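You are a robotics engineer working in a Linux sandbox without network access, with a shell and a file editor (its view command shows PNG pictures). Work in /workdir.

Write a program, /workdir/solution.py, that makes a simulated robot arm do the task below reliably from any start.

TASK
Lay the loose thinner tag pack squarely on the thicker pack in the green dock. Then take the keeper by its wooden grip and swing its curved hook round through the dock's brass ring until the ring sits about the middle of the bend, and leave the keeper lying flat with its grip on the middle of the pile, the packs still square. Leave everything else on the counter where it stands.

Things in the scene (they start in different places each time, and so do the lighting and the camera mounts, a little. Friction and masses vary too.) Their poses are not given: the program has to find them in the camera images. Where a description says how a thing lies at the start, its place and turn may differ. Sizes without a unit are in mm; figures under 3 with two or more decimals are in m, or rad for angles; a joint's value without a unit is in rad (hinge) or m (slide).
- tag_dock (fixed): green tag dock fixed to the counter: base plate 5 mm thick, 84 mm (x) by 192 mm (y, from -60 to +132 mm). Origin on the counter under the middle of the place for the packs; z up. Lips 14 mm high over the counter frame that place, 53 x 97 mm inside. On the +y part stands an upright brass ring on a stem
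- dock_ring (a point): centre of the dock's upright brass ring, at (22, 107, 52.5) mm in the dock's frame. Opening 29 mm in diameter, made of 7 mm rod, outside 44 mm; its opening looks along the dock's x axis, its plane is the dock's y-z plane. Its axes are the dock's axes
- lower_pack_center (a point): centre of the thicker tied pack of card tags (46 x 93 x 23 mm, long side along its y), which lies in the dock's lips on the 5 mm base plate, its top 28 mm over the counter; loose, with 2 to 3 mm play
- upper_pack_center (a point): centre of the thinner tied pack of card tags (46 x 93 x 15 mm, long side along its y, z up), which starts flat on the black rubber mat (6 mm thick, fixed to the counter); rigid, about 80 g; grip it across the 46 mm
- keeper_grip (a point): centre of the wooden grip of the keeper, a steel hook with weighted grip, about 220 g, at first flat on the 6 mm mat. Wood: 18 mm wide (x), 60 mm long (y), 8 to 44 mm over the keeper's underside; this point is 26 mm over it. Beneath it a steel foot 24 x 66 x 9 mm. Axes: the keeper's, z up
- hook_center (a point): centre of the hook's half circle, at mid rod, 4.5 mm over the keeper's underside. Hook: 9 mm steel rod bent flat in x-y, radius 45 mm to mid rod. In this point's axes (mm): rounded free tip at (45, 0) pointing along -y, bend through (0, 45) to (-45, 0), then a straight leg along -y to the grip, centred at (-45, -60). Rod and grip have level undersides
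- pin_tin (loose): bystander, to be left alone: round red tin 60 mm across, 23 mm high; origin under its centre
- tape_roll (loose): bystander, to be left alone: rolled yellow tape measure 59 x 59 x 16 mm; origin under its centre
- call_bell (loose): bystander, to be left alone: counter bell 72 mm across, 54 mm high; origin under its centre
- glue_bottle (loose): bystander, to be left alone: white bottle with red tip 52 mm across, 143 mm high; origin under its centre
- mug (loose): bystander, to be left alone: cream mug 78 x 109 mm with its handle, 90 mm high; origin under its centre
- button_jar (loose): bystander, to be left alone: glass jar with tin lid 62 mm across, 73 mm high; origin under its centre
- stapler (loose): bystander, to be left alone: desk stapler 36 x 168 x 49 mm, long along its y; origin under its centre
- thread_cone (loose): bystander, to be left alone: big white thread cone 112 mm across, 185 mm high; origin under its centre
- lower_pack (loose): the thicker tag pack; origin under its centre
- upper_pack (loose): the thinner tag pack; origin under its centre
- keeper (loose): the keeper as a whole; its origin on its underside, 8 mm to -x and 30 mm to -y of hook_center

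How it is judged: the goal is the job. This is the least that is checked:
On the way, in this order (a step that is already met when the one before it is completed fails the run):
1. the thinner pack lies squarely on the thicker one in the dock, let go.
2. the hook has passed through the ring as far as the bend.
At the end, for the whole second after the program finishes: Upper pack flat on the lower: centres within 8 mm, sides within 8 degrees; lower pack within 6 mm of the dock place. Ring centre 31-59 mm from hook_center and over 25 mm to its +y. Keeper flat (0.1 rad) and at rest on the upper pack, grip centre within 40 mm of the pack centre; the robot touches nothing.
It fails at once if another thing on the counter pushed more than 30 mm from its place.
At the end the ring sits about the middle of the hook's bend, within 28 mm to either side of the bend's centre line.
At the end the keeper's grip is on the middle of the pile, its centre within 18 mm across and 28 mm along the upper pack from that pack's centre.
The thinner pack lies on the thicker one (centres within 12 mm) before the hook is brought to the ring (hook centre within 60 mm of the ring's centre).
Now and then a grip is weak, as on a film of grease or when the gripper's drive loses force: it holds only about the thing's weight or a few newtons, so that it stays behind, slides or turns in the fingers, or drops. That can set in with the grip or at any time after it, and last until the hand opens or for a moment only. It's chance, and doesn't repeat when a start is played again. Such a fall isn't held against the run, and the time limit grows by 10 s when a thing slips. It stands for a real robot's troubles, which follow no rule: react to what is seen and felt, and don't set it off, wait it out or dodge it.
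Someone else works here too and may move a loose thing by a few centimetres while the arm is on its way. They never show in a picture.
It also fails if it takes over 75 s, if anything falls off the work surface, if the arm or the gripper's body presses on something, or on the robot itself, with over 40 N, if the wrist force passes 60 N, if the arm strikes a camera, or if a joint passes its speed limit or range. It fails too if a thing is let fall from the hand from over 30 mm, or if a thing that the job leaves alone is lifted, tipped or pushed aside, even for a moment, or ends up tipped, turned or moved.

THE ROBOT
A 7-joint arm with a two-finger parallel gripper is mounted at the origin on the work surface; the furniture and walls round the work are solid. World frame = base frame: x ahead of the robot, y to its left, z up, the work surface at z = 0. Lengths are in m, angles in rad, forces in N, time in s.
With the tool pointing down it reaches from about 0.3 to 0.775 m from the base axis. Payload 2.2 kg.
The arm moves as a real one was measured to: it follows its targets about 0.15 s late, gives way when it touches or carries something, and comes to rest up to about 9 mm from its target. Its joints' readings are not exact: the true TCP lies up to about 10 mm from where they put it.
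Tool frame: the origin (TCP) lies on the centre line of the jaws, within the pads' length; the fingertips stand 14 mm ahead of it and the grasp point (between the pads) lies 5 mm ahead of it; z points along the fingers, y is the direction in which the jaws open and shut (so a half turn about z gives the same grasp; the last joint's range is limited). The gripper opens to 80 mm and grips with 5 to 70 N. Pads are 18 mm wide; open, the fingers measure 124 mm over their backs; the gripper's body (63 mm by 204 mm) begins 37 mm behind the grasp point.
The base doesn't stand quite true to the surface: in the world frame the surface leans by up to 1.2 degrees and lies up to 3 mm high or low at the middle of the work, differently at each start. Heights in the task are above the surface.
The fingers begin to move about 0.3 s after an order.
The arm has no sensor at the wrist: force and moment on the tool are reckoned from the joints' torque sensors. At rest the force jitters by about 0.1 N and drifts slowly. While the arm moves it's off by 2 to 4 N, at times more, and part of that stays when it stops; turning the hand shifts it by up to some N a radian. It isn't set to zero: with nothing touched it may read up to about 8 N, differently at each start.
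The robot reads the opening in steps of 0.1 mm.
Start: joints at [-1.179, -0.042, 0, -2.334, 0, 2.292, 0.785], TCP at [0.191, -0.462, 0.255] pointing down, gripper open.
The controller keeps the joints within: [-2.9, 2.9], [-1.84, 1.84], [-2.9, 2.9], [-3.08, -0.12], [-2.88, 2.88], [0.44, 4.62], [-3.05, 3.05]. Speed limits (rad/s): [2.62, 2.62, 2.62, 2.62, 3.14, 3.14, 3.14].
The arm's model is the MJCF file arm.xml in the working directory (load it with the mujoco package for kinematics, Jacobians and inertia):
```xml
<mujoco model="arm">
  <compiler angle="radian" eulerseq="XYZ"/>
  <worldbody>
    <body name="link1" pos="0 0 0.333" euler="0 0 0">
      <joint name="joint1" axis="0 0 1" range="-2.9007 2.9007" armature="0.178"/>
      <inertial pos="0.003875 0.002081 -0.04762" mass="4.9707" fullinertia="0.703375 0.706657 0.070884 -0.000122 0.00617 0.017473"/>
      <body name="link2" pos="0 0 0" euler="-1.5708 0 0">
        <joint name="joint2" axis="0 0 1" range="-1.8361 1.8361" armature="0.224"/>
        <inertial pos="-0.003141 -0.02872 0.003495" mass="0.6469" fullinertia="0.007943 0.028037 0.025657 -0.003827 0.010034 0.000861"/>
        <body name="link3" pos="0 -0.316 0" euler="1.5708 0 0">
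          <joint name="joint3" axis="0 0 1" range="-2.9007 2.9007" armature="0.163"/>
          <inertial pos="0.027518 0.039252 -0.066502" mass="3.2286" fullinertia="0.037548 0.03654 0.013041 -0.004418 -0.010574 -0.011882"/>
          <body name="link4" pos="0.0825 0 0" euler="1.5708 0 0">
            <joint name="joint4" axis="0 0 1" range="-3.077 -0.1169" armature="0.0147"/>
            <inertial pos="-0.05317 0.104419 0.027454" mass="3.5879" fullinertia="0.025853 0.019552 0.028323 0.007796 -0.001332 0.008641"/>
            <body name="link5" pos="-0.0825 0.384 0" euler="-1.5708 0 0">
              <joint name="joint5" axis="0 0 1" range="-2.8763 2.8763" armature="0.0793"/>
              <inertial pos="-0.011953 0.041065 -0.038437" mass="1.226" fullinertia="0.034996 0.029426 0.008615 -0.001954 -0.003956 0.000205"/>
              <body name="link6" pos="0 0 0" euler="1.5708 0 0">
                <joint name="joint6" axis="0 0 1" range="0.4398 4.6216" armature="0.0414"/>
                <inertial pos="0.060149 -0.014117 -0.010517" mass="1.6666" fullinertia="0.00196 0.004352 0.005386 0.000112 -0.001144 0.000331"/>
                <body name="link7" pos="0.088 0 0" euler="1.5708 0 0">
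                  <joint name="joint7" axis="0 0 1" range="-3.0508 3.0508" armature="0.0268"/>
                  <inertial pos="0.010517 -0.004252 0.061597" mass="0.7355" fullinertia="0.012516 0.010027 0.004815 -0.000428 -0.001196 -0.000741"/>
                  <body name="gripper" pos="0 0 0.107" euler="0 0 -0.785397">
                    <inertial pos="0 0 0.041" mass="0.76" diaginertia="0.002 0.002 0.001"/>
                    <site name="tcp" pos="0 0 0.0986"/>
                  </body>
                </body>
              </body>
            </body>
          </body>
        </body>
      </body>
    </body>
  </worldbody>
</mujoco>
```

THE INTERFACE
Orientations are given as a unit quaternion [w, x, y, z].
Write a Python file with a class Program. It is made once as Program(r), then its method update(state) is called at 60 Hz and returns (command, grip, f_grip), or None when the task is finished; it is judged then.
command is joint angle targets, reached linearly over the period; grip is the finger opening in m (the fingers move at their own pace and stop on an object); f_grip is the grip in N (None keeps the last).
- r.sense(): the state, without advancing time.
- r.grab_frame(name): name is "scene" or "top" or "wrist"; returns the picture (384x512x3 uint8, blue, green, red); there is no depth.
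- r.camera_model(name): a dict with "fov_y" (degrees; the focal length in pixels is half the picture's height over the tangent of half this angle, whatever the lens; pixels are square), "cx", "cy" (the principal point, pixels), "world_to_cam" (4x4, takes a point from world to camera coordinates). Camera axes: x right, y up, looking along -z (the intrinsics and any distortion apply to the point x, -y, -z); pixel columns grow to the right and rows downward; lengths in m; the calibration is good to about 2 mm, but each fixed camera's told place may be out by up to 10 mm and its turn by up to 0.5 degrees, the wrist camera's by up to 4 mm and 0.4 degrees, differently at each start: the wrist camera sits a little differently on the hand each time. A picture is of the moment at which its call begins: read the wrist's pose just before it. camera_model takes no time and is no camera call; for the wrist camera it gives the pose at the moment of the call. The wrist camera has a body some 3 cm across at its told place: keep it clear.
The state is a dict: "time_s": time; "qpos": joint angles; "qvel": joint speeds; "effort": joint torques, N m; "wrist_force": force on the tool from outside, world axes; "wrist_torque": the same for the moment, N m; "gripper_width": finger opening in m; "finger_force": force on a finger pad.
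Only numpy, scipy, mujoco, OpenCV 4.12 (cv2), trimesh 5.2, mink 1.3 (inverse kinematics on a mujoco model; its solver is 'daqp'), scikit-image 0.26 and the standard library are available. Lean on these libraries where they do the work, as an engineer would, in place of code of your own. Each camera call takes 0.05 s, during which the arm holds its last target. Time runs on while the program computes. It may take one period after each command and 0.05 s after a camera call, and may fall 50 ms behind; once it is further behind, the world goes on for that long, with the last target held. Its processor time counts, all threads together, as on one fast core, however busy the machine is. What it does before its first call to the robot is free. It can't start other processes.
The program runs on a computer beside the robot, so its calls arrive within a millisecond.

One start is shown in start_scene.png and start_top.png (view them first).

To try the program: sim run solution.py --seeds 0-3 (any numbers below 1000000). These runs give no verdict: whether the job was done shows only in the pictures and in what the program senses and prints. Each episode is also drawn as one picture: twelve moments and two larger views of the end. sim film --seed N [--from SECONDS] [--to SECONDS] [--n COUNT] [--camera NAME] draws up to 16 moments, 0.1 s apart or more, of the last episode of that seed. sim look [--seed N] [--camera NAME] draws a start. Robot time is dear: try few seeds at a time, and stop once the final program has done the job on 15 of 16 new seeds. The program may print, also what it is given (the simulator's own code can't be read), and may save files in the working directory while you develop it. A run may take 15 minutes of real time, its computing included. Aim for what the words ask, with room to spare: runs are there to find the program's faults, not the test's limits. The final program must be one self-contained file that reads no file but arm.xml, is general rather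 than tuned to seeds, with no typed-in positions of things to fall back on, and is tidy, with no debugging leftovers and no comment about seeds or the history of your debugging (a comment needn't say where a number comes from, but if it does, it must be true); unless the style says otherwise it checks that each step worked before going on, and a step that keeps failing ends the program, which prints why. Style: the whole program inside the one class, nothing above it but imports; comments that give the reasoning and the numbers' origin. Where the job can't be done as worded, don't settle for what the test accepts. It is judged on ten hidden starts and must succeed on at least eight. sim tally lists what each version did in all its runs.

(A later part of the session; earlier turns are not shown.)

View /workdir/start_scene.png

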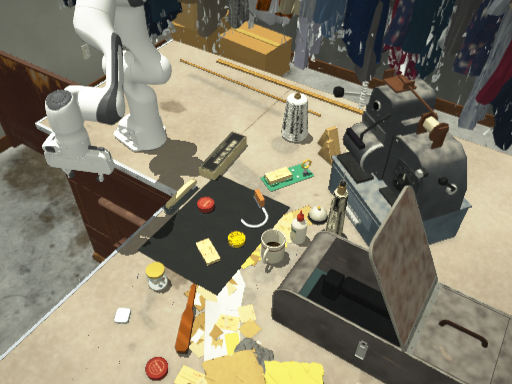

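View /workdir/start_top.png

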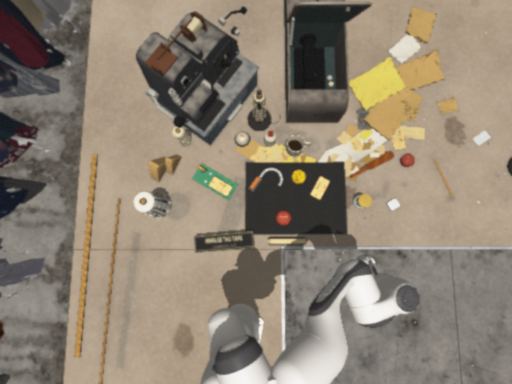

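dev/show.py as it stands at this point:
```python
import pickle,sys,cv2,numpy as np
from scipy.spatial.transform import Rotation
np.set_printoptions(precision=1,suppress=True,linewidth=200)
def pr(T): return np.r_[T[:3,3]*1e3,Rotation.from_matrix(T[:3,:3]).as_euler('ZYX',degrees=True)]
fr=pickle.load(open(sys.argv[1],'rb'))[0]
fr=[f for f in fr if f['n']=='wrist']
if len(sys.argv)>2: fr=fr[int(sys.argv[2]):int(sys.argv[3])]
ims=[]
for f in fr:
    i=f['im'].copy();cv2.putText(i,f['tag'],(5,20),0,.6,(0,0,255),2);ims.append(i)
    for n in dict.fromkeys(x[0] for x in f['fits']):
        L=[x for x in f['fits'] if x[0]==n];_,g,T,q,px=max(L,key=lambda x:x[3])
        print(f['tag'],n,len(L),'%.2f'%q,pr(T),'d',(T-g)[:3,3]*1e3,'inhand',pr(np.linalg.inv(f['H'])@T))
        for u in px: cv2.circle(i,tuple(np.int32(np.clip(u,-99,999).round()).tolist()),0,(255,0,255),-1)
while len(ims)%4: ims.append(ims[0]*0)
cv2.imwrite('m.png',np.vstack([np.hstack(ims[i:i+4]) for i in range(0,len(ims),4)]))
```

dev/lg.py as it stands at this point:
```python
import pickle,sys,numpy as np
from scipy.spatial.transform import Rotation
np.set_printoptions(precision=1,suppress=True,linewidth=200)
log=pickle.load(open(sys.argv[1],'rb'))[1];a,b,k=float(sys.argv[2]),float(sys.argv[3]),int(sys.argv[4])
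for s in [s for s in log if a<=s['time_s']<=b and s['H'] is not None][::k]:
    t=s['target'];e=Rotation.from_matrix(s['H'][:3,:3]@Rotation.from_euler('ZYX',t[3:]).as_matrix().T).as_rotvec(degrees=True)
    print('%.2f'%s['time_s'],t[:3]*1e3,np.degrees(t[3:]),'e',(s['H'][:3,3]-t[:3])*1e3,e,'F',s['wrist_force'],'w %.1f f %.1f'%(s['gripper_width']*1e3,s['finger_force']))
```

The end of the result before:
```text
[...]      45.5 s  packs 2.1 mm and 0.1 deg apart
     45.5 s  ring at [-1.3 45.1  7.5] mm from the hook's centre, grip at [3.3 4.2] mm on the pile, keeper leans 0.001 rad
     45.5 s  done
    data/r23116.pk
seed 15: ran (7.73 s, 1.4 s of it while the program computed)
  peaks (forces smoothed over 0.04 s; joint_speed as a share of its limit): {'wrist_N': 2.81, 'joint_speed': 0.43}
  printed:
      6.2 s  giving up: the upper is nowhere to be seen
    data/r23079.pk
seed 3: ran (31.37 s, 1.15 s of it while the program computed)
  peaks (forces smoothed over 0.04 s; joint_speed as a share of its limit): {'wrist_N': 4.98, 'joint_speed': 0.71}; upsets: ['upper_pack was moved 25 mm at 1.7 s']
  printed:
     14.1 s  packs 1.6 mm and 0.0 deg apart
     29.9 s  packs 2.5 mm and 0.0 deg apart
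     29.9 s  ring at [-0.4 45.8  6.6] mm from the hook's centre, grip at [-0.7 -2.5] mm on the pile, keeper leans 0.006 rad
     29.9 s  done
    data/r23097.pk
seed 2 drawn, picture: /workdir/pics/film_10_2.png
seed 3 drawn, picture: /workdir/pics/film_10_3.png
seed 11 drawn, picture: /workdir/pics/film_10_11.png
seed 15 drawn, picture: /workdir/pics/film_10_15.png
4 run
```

```bash
cd /workdir; python dev/show.py data/r23079.pk; mv m.png m2.png; python dev/show.py data/r23117.pk 4 24; python dev/lg.py data/r23117.pk 22 36 3
```

View /workdir/m2.png

View /workdir/m.png

```text
measure_dock 3.1 dock 1 0.91 [570.3  93.1   6.9 -24.8  -0.7   0.2] d [0.3 1.1 6.9] inhand [  -5.1   -7.7 -152.7  -90.8   -0.7    0.2]
measure_dock 3.1 lower 1 0.98 [570.   92.   11.3 -24.9  -0.7   0.2] d [-0.3 -1.1 -0.6] inhand [  -6.3   -7.8 -148.3  -90.9   -0.7    0.2]
find 4.5 upper 19 0.66 [ 699.2 -118.6   56.3   -1.    -7.    55.3] d [-3.5  6.2 46.3] inhand [  83.2  -61.2 -103.8  -91.    -7.1   55.3]
find 5.5 upper 18 0.47 [744.  -53.5 -34.5  59.   12.4  13.6] d [  9.4   3.3 -44.5] inhand [ 119.3 -105.9 -315.   -31.2   12.4   13.5]
find 6.2 upper 18 0.46 [738.4 -55.9  -4.   61.9 -16.9  26.5] d [  3.8   5.  -13.9] inhand [  96.6 -100.1 -364.5  -28.2  -16.9   26.5]
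pick 8.2 upper 1 1.00 [ 504.6 -353.4   23.2  159.8    0.3   -0. ] d [-0.2  0.  -0.1] inhand [  1.1   0.2 -18.8  89.7   0.2   0.1]
stack 10.5 upper 1 1.00 [505.8  80.1  76.3 158.3   1.   -0.4] d [ 0.   0.1 -0.2] inhand [  1.2   0.2 -19.   89.8   0.3   0.1]
inspect_pile 14.2 dock 1 0.84 [506.6  80.7   4.6 -21.   -0.8   0.3] d [-0.8  0.5 -0.6] inhand [  52.   -16.9 -134.9  -90.3   -0.9    0.3]
inspect_pile 14.2 upper 1 1.00 [508.5  79.1  29.5 158.4   0.8  -0.3] d [ 1.6 -1.1 -1. ] inhand [  51.1  -19.1 -110.1   89.     0.9   -0.3]
find 16.8 keeper 1 1.00 [ 600.  -103.9    8.7  146.5    0.4    0.2] d [-0.7  7.   2.7] inhand [ -22.5   -3.1 -152.5  -87.5    0.4   -0.3]
pick 17.5 keeper 1 0.99 [ 600.3 -102.     9.8  146.7    1.     0.3] d [0.3 1.9 1.1] inhand [-17.8  -0.9 -79.1 -89.6   0.7   0.2]
pick 18.9 keeper 1 1.00 [ 600.3 -100.8   10.   146.9    1.1    0.1] d [0.  1.2 0.2] inhand [-16.9   0.3 -30.1 -90.    0.2  -0.1]
pick 20.3 keeper 1 1.00 [ 602.2 -101.1   27.9  146.9    1.3   -0.1] d [-0.6  0.4  0.1] inhand [-16.9  -0.4 -30.  -89.9   0.3  -0.3]
hook_in 23.7 keeper 1 0.82 [550.7  74.2 114.1  58.6  -0.3  -1.1] d [ 0.  -0.1 -0.1] inhand [-17.   -0.3 -30.1 -89.9   0.1  -0.4]
hook_in 23.7 dock 1 0.81 [510.9  82.2   4.6 -21.1  -0.6   0.4] d [ 4.3  1.4 -0. ] inhand [  22.3   14.6 -139.1 -169.6    0.1    0.1]
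swing 24.7 keeper 1 0.82 [555.5  77.4  54.2  59.1  -0.6  -0.6] d [ 0.3  0.3 -0.2] inhand [-17.1  -0.7 -30.3 -89.7   0.   -0.6]
swing 24.7 dock 1 0.68 [510.5  83.2   4.7 -21.   -0.4   0.5] d [-0.4  1.1  0.1] inhand [  24.4   18.2  -79.6 -169.7   -0.2   -0.1]
swing 26.1 keeper 1 0.77 [562.8  61.6  52.9  47.6  -0.5  -0.1] d [0.2 0.1 0.1] inhand [-17.1  -0.9 -30.2 -89.6   0.1  -0.7]
swing 26.1 dock 1 0.66 [510.   82.3   4.1 -21.   -0.3   0.6] d [-0.5 -0.9 -0.6] inhand [  35.2   20.3  -79.3 -158.1   -0.6   -0.2]
swing 27.7 keeper 19 0.76 [530.   61.7  63.3  18.4  -1.8  -9.3] d [-1.8  9.   2.7] inhand [-15.3  -0.8 -20.3 -89.5  -1.1 -10.2]
find 38.7 keeper 1 1.00 [ 532.2 -101.4   10.9  -52.3    0.1    0.5] d [-4.3 -6.3 -6. ] inhand [ -22.4   -4.  -150.5  -91.6    0.2    0.5]
pick 39.4 keeper 1 1.00 [532.  -99.9  10.9 -52.    0.5   0.6] d [-0.2  1.6 -0. ] inhand [-14.9   1.4 -80.2 -89.8   0.5   0.2]
pick 40.8 keeper 1 1.00 [531.9 -98.8  10.4 -52.    0.5   0.6] d [-0.2  1.  -0.4] inhand [-15.3   0.6 -30.4 -89.9  -0.    0.1]
pick 42.2 keeper 1 1.00 [533.6 -99.2  28.7 -52.    0.3   0.6] d [-0.1  0.4 -0.2] inhand [-15.4  -0.2 -30.6 -90.1  -0.2  -0.1]
hook_in 44.3 keeper 1 0.81 [552.5  77.2 114.8  59.   -0.7  -0.1] d [ 0.   0.1 -0.2] inhand [-15.3  -0.3 -30.8 -90.1  -0.2  -0.1]
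hook_in 44.3 dock 1 0.79 [511.   82.    4.5 -21.1  -0.3   0.5] d [ 1.  -0.4  0.4] inhand [  22.6   17.8 -141.1 -170.1   -0.3    0.1]
swing 45.3 keeper 1 0.80 [556.4  77.6  54.   59.2  -0.8  -0.2] d [ 0.3  0.2 -0.3] inhand [-15.5  -0.7 -31.1 -89.8  -0.4  -0.2]
swing 45.3 dock 1 0.71 [510.5  83.2   4.5 -21.   -0.2   0.6] d [-0.5  1.3  0. ] inhand [  26.6   18.4  -80.5 -170.    -0.2    0.2]
swing 46.7 keeper 1 0.77 [562.8  61.2  52.3  47.5  -0.4   0.1] d [ 0.1  0.1 -0. ] inhand [-15.5  -0.8 -31.1 -89.8  -0.3  -0.2]
swing 46.7 dock 1 0.66 [510.   82.3   4.  -21.   -0.2   0.6] d [-0.5 -0.9 -0.5] inhand [  37.3   19.5  -79.7 -158.2   -0.5    0.3]
swing 48.3 keeper 19 0.76 [530.4  60.7  59.2  18.4  -0.8  -5. ] d [-1.6  5.6  1.5] inhand [-14.6  -0.8 -25.2 -89.7  -0.6  -5.5]
swing 48.3 dock 1 0.82 [508.8  81.8   4.2 -20.9  -0.2   0.6] d [-1.3 -0.5  0.3] inhand [  11.7   13.4  -80.3 -129.    -0.3    0.1]
hook_in 49.8 keeper 19 0.72 [505.7  77.   55.4  -9.2  -1.   -1.8] d [0.7 5.  5.7] inhand [-15.4  -0.5 -29.  -89.7  -0.9  -2.3]
hook_in 49.8 dock 1 0.90 [507.2  81.6   4.2 -20.9  -0.4   0.6] d [-1.5 -0.2 -0. ] inhand [ -11.1   -1.1  -80.2 -101.4   -0.4    0. ]
22.01 [571.9 -45.7 144.6] [-28.7  -0.    0.4] e [ 1.  -8.8 -0.6] [ -0.5   0.1 -14.6] F [ 1.1 -2.8 -6.5] w 17.7 f 60.0
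22.16 [568.  -31.9 144.6] [-9.8  0.   0.3] e [ 1.1 -8.7 -0.6] [ -0.5   0.1 -15. ] F [-0.4 -0.3 -5.6] w 17.7 f 60.0
22.31 [564.2 -18.1 144.6] [9.1 0.1 0.1] e [ 1.4 -8.6 -0.6] [ -0.3   0.  -14.8] F [ 0.1  0.2 -6.3] w 17.7 f 60.0
22.46 [560.4  -4.2 144.6] [28.   0.1  0. ] e [ 1.6 -8.4 -0.5] [ -0.2  -0.  -14.3] F [-1.  -1.4 -6.4] w 17.7 f 60.0
22.61 [556.5   9.6 144.6] [46.9  0.2 -0.1] e [ 1.7 -8.4 -0.5] [ -0.2  -0.1 -13.7] F [-1.4 -0.9 -7.5] w 17.7 f 60.0
22.76 [552.7  23.4 144.6] [65.8  0.2 -0.2] e [ 1.8 -8.4 -0.5] [ -0.1  -0.1 -13.1] F [-1.8 -0.3 -5.5] w 17.7 f 60.0
22.91 [548.9  37.2 144.6] [84.7  0.3 -0.3] e [ 1.9 -8.3 -0.4] [ -0.1  -0.1 -12.6] F [-1.9  0.8 -5.5] w 17.7 f 60.0
23.06 [545.   51.1 144.6] [103.6   0.3  -0.4] e [ 2.  -8.4 -0.4] [ -0.1  -0.1 -12.7] F [-3.2  0.4 -5.1] w 17.7 f 60.0
23.21 [541.2  64.9 144.6] [122.5   0.4  -0.5] e [ 2.  -8.6 -0.4] [ -0.2  -0.1 -13.3] F [-3.1  0.1 -5.4] w 17.7 f 60.0
23.36 [537.8  77.2 144.6] [139.4   0.4  -0.6] e [ 1.6 -7.5 -0.5] [ -0.3  -0.1 -12.2] F [-3.9  0.6 -6.1] w 17.7 f 60.0
23.51 [536.1  83.4 144.6] [147.8   0.4  -0.7] e [ 0.3 -3.6 -0.5] [-0.3 -0.1 -4.9] F [-4.4 -1.6 -5.3] w 17.7 f 60.0
23.66 [535.9  84.2 144.6] [148.9   0.5  -0.7] e [-0.2 -1.5 -0.6] [-0.3 -0.1 -0.7] F [-3.9 -1.2 -5.9] w 17.7 f 60.0
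23.86 [535.9  84.2 144.1] [148.9   0.4  -0.7] e [-0.3 -1.3 -0.1] [-0.3 -0.1 -0.4] F [-3.8 -1.6 -5.2] w 17.7 f 60.0
24.01 [536.6  84.4 134.6] [148.9   0.4  -0.7] e [-0.9 -1.2  7.3] [-0.2 -0.1 -0.3] F [-3.8 -0.7 -4.1] w 17.7 f 60.0
24.16 [537.8  84.7 119.7] [148.9   0.3  -0.7] e [-1.3 -1.  10.2] [-0.1 -0.1 -0.3] F [-3.3 -0.3 -4.3] w 17.7 f 60.0
24.31 [539.   85.  104.8] [148.8   0.2  -0.7] e [-1.4 -0.6  9.9] [ 0.  -0.1 -0.2] F [-3.4 -0.9 -4.6] w 17.7 f 60.0
24.46 [540.1  85.3  90.3] [148.8   0.1  -0.7] e [-1.1 -0.3  8.5] [ 0.1 -0.1 -0.1] F [-3.2 -0.9 -4.9] w 17.7 f 60.0
24.61 [540.5  85.5  84.8] [148.8   0.1  -0.7] e [-0.3 -0.1  1.6] [ 0.1  0.  -0. ] F [-2.9 -1.1 -5.6] w 17.7 f 60.0
24.81 [540.5  85.5  84.7] [148.8   0.1  -0.7] e [-0.2 -0.1 -0.2] [ 0.  0. -0.] F [-3.2 -1.4 -4.4] w 17.7 f 60.0
24.96 [540.2  86.   84.9] [148.7  -0.3  -0.6] e [ 0.1 -0.2 -0.3] [-0.  -0.2  0.1] F [-3.  -1.7 -4.7] w 17.7 f 60.0
25.11 [540.2  86.1  85. ] [148.7  -0.3  -0.6] e [ 0.1  0.6 -0.1] [ 0.1 -0.1  0.1] F [-2.9 -1.5 -5.2] w 17.7 f 60.0
25.26 [542.4  84.8  85. ] [148.7  -0.3  -0.6] e [-1.9  1.9 -0. ] [ 0.1 -0.1  0.1] F [-3.4 -1.5 -5.5] w 17.7 f 60.0
25.41 [549.6  80.4  85. ] [148.7  -0.3  -0.6] e [-4.6  4.4  0.2] [ 0.1 -0.1  0.1] F [-4.5 -0.6 -5.9] w 17.7 f 60.0
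25.56 [556.5  76.   85.1] [148.3  -0.3  -0.6] e [-3.5  4.   0.3] [ 0.1 -0.   0.5] F [-4.2 -0.7 -5. ] w 17.7 f 60.0
25.71 [555.4  73.5  85. ] [144.5  -0.4  -0.7] e [2.1 1.6 0.1] [ 0.1 -0.   2.8] F [-4.  -0.9 -5.4] w 17.7 f 60.0
25.86 [551.   72.3  85. ] [139.4  -0.4  -0.7] e [ 3.2  0.5 -0.9] [0.  0.1 3. ] F [-2.7 -0.6 -5.7] w 17.7 f 60.0
26.01 [549.   71.9  85. ] [137.1  -0.5  -0.7] e [ 1.4  0.3 -1.8] [-0.   0.1  0.9] F [-2.   0.1 -5. ] w 17.7 f 60.0
26.21 [548.9  71.9  84.9] [137.1  -0.5  -0.7] e [ 0.8  0.3 -1.5] [-0.   0.1  0.1] F [-1.5 -0.7 -5.3] w 17.7 f 60.0
26.36 [548.5  71.1  84.4] [137.   -0.6  -0.7] e [ 1.2  1.1 -0.9] [-0.1  0.1  0.1] F [-1.7 -0.4 -5.4] w 17.7 f 60.0
26.51 [548.4  70.9  84.2] [137.   -0.6  -0.7] e [ 1.1  1.  -0.9] [-0.   0.1 -0.1] F [-1.8 -0.6 -5.6] w 17.7 f 60.0
26.66 [547.4  70.8  84.2] [135.9  -0.6  -0.7] e [ 1.7  1.  -0.8] [-0.   0.1  0.9] F [-1.7 -0.8 -5.7] w 17.7 f 60.0
26.81 [543.4  70.5  84.2] [131.3  -0.7  -0.7] e [2.4 0.3 0.3] [-0.1 -0.   3. ] F [-2.3 -0.9 -5.3] w 17.7 f 60.0
26.96 [538.9  70.7  84.2] [126.1  -0.7  -0.7] e [ 1.5 -0.6  1.3] [-0.  -0.1  3. ] F [-2.6 -0.4 -5.6] w 17.7 f 60.0
27.11 [534.6  71.5  84.1] [121.   -0.8  -0.7] e [ 1.3 -1.9  1.2] [-0.1 -0.1  2.9] F [-2.9 -0.5 -5.8] w 17.7 f 60.0
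27.26 [530.4  72.7  84.1] [115.8  -0.8  -0.7] e [ 1.6 -2.1  0.5] [-0.1 -0.1  2.9] F [-2.8 -0.5 -5.7] w 17.7 f 60.0
27.41 [526.4  74.5  84.1] [110.7  -0.9  -0.7] e [ 1.9 -1.5 -0. ] [-0.1 -0.1  2.9] F [-3.1 -0.8 -5.5] w 17.7 f 60.0
27.56 [524.4  75.6  84.1] [108.   -0.9  -0.7] e [ 0.7 -0.3 -0.2] [-0.  -0.   0.9] F [-3.1 -0.9 -5.8] w 17.7 f 60.0
27.76 [524.3  75.6  84.1] [108.   -0.9  -0.7] e [ 0.1  0.1 -0.2] [-0.  -0.  -0.1] F [-2.5 -0.6 -5.5] w 17.7 f 60.0
27.91 [525.   74.4  82.3] [108.2  -3.1  -0.4] e [-0.6  1.3  1.5] [-1.6 -0.8 -0.5] F [-3.   0.3 -5.1] w 17.7 f 60.0
28.06 [527.   71.3  77.9] [109.   -8.5   0.4] e [-1.8  2.3  3.7] [-2.8 -1.4 -1.2] F [-2.8  0.9 -5.7] w 17.7 f 60.0
28.21 [531.1  69.   76.4] [113.3 -10.4   0.6] e [-2.9  1.9  2.5] [-0.3 -0.4 -3.3] F [-3.3  0.3 -4.1] w 17.7 f 60.0
28.36 [536.3  67.5  76.4] [119.3 -10.3   0.6] e [-3.2  1.7  2. ] [ 0.3 -0.2 -3.6] F [-3.9  0.4 -5. ] w 17.7 f 60.0
28.51 [541.8  66.9  76.5] [125.4 -10.3   0.6] e [-3.5  1.4  0.4] [ 0.3 -0.1 -3.5] F [-3.5 -0.3 -5.7] w 17.7 f 60.0
28.66 [547.4  67.   76.5] [131.4 -10.2   0.6] e [-3.3  0.8 -0.4] [ 0.2 -0.1 -3.5] F [-3.2 -0.9 -5.4] w 17.7 f 60.0
28.81 [553.   67.8  76.6] [137.4 -10.1   0.6] e [-3.   0.1 -0.3] [ 0.1 -0.  -3.4] F [-2.8 -0.9 -4.6] w 17.7 f 60.0
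28.96 [558.6  69.5  76.6] [143.4 -10.1   0.6] e [-3.  -1.5  0.1] [ 0.1  0.  -3.4] F [-3.7 -0.4 -5.3] w 17.7 f 60.0
29.11 [560.8  72.5  76.7] [148.1 -10.    0.6] e [-0.1 -2.7  0.2] [ 0.1  0.  -2.2] F [-2.9 -1.9 -5.7] w 17.7 f 60.0
29.26 [553.1  77.6  76.6] [148.6 -10.    0.6] e [ 5.3 -3.2 -0.1] [0.1 0.1 0. ] F [-2.6 -2.  -5.3] w 17.7 f 60.0
29.41 [545.7  82.1  76.6] [148.6 -10.    0.6] e [ 4.3 -2.5 -1.6] [-0.1  0.2  0.3] F [-3.4 -1.4 -5.7] w 17.7 f 60.0
29.56 [544.5  82.8  76.6] [148.6 -10.    0.6] e [ 1.1 -0.7 -1.1] [-0.1  0.1  0.3] F [-3.7 -1.4 -5. ] w 17.7 f 60.0
29.83 [544.5  82.8  80.3] [148.6 -10.    0.6] e [ 0.8 -0.7 -4.6] [-0.1  0.1  0.3] F [-3.5 -1.4 -5.9] w 17.7 f 60.0
29.98 [544.5  82.8 109.8] [148.6 -10.    0.6] e [  0.7   0.1 -20.6] [-0.  -0.   0.1] F [-4.4 -1.9 -8.3] w 17.7 f 60.0
30.13 [544.5  82.8 133.2] [148.6 -10.    0.6] e [ 0.5  1.6 -9.9] [ 0.2 -0.1 -0.1] F [-2.5 -0.6 -4.3] w 17.7 f 60.0
30.28 [544.5  82.8 134.4] [148.6 -10.    0.6] e [0.3 1.8 1.1] [ 0.3 -0.1 -0.1] F [-3.6 -0.1 -6. ] w 17.7 f 60.0
30.43 [544.4  80.7 134.4] [147.3 -10.    0.6] e [0.1 2.8 0.7] [ 0.2 -0.   1. ] F [-3.   0.7 -6. ] w 17.7 f 60.0
30.58 [544.   66.6 134.4] [138.4 -10.    0.6] e [-0.3  9.  -0.3] [-0.   0.1  6.3] F [-3.   1.8 -6.2] w 17.7 f 60.0
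30.73 [543.1  39.5 134.4] [121.3 -10.1   0.7] e [ 0.2 14.9 -0.5] [-0.2 -0.  10.3] F [-2.9  1.7 -5.9] w 17.7 f 60.0
30.88 [542.1   9.5 134.4] [102.4 -10.1   0.8] e [ 0.4 15.6 -0.4] [-0.2  0.  10.7] F [-3.2  0.8 -5.9] w 17.7 f 60.0
31.03 [541.1 -20.4 134.4] [ 83.5 -10.1   0.9] e [ 0.2 15.7 -0.5] [-0.3  0.1 10.7] F [-2.9  1.9 -6.1] w 17.7 f 60.0
31.18 [540.1 -50.3 134.4] [ 64.6 -10.2   1.1] e [ 0.  15.8 -0.6] [-0.3  0.1 10.7] F [-3.1  2.  -6.4] w 17.7 f 60.0
31.33 [539.2 -76.6 134.4] [ 48.  -10.2   1.1] e [-0.4 12.8 -0.7] [-0.3  0.2  8.8] F [-0.8  1.4 -6. ] w 17.7 f 60.0
31.48 [538.8 -89.2 134.4] [ 40.1 -10.2   1.2] e [-1.1  4.5 -0.8] [-0.2  0.2  3.3] F [-1.2  1.7 -6. ] w 17.7 f 60.0
31.63 [538.7 -90.8 134.4] [ 39.1 -10.2   1.2] e [-1.2  0.1 -0.8] [-0.1  0.2  0.2] F [-1.1  2.9 -6.8] w 17.7 f 60.0
31.78 [538.7 -90.8 133.9] [ 39.1 -10.2   1.2] e [-1.2  0.1 -0.3] [-0.1  0.2  0. ] F [-1.3  3.4 -6.6] w 17.7 f 60.0
31.93 [538.7 -90.8 124.4] [ 39.1 -10.2   1.2] e [-1.  -0.3  7.4] [-0.1  0.1 -0. ] F [-1.4  2.6 -4.8] w 17.7 f 60.0
32.08 [538.7 -90.8 109.4] [ 39.1 -10.2   1.2] e [-0.9 -0.5 10.4] [-0.1  0.  -0.1] F [-1.9  2.1 -6. ] w 17.7 f 60.0
32.23 [538.7 -90.8  94.4] [ 39.1 -10.2   1.2] e [-0.8 -0.1 10.1] [-0.  -0.  -0.1] F [-1.9  2.1 -5.1] w 17.7 f 60.0
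32.38 [538.7 -90.8  79.4] [ 39.1 -10.2   1.2] e [-0.5  0.   9.1] [-0.   0.  -0.1] F [-1.3  1.5 -5.4] w 17.7 f 60.0
32.53 [538.7 -90.8  64.4] [ 39.1 -10.2   1.2] e [-0.1 -0.2  8.4] [-0.  0. -0.] F [-2.8  1.2 -5. ] w 17.7 f 60.0
32.68 [538.7 -90.8  49.4] [ 39.1 -10.2   1.2] e [ 0.1 -0.3  8.3] [-0. -0. -0.] F [-2.5  1.2 -4.6] w 17.7 f 60.0
32.83 [538.7 -90.8  35.9] [ 39.1 -10.2   1.2] e [1.4 0.2 8.7] [-0.  -0.2 -0.1] F [-7.3  2.6 10.8] w 17.7 f 60.0
32.98 [540.5 -90.2  44.2] [ 39.1 -10.4   1.1] e [ 0.4 -0.1  0.6] [ 0.1 -0.2 -0.1] F [-5.7  1.3  0.3] w 17.7 f 60.0
33.13 [540.5 -90.2  44.2] [ 39.1 -10.4   1.1] e [ 0.5 -0.1  0.8] [ 0.1 -0.2 -0.1] F [-3.6  1.3 -1.6] w 17.7 f 60.0
33.37 [540.6 -90.2  42.7] [ 39.  -10.4   1.1] e [ 0.4 -0.1  2.3] [ 0.1 -0.3 -0.1] F [-3.7  1.3 -1.6] w 17.7 f 60.0
33.52 [541.1 -90.3  34.1] [ 38.9 -10.2   1.2] e [0.4 0.2 9.8] [ 0.2 -0.4  0. ] F [-8.1  2.7 11.7] w 17.7 f 60.0
33.67 [541.5 -90.1  43.9] [ 39.  -10.6   1. ] e [ 0.  -0.   0.1] [-0. -0.  0.] F [-8.6  2.2 10.3] w 17.7 f 60.0
33.82 [541.5 -90.1  43.9] [ 39.  -10.6   1. ] e [-0.2 -0.2  0.9] [-0. -0. -0.] F [-6.   1.6  1.6] w 17.7 f 60.0
34.05 [541.5 -90.1  43.6] [ 39.  -10.6   1. ] e [-0.2 -0.2  1.1] [-0.  -0.1 -0. ] F [-6.   1.5  1.6] w 17.7 f 60.0
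34.20 [541.5 -90.2  36.5] [ 39.  -10.3   1.1] e [-0.2 -0.1  7.7] [ 0.1 -0.3 -0. ] F [-6.3  3.5  8.6] w 17.7 f 60.0
34.35 [541.4 -90.2  32.7] [ 38.9 -10.2   1.2] e [ 0.   0.1 11.2] [ 0.2 -0.4  0. ] F [-8.6  3.4 12.3] w 17.7 f 60.0
34.50 [541.4 -90.2  32.7] [ 38.9 -10.2   1.2] e [ 0.   0.1 11.2] [ 0.2 -0.4  0. ] F [-8.6  3.3 12.3] w 17.7 f 60.0
34.65 [541.4 -90.2  32.7] [ 38.9 -10.2   1.2] e [ 0.1  0.1 11.2] [ 0.2 -0.4  0. ] F [-8.5  3.3 12.2] w 17.7 f 60.0
34.80 [541.4 -90.2  32.7] [ 38.9 -10.2   1.2] e [ 0.1  0.1 11.2] [ 0.2 -0.4  0. ] F [-8.6  3.3 12.2] w 17.7 f 60.0
34.95 [541.4 -90.2  32.7] [ 38.9 -10.2   1.2] e [ 0.1  0.1 11.2] [ 0.2 -0.4  0. ] F [-8.7  3.3 12.1] w 17.7 f 60.0
35.10 [541.4 -90.2  32.7] [ 38.9 -10.2   1.2] e [ 0.1  0.1 11.2] [ 0.2 -0.4  0. ] F [-9.3  3.2 11.9] w 17.7 f 60.0
35.25 [541.4 -90.2  32.7] [ 38.9 -10.2   1.2] e [ 0.3  0.  11.1] [ 0.1 -0.4  0. ] F [-9.9  3.4 12. ] w 17.7 f 60.0
35.40 [541.4 -90.2  32.7] [ 38.9 -10.2   1.2] e [ 1.   0.4 10.5] [ 0.2 -0.4  0. ] F [-10.8   3.6  11. ] w 17.7 f 60.0
35.55 [541.4 -90.2  32.3] [ 38.9 -10.2   1.2] e [ 1.3  0.7 10.4] [ 0.2 -0.4  0.1] F [-10.2   3.2  10.8] w 17.7 f 60.0
35.70 [541.4 -90.2  30. ] [ 38.9 -10.2   1.2] e [ 2.3  1.3 11.5] [ 0.1 -0.5  0. ] F [-9.4  5.4 11.7] w 17.7 f 60.0
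35.85 [541.4 -90.2  38.8] [ 38.9 -10.2   1.2] e [3.7 2.4 1.1] [ 0.  -0.8 -0.2] F [-12.8   5.2  16.5] w 17.7 f 60.0
36.00 [541.4 -90.2  38.8] [ 38.9 -10.2   1.2] e [4.  2.3 1.4] [ 0.  -0.8 -0.2] F [-8.5  3.1  7.4] w 17.7 f 60.0
```

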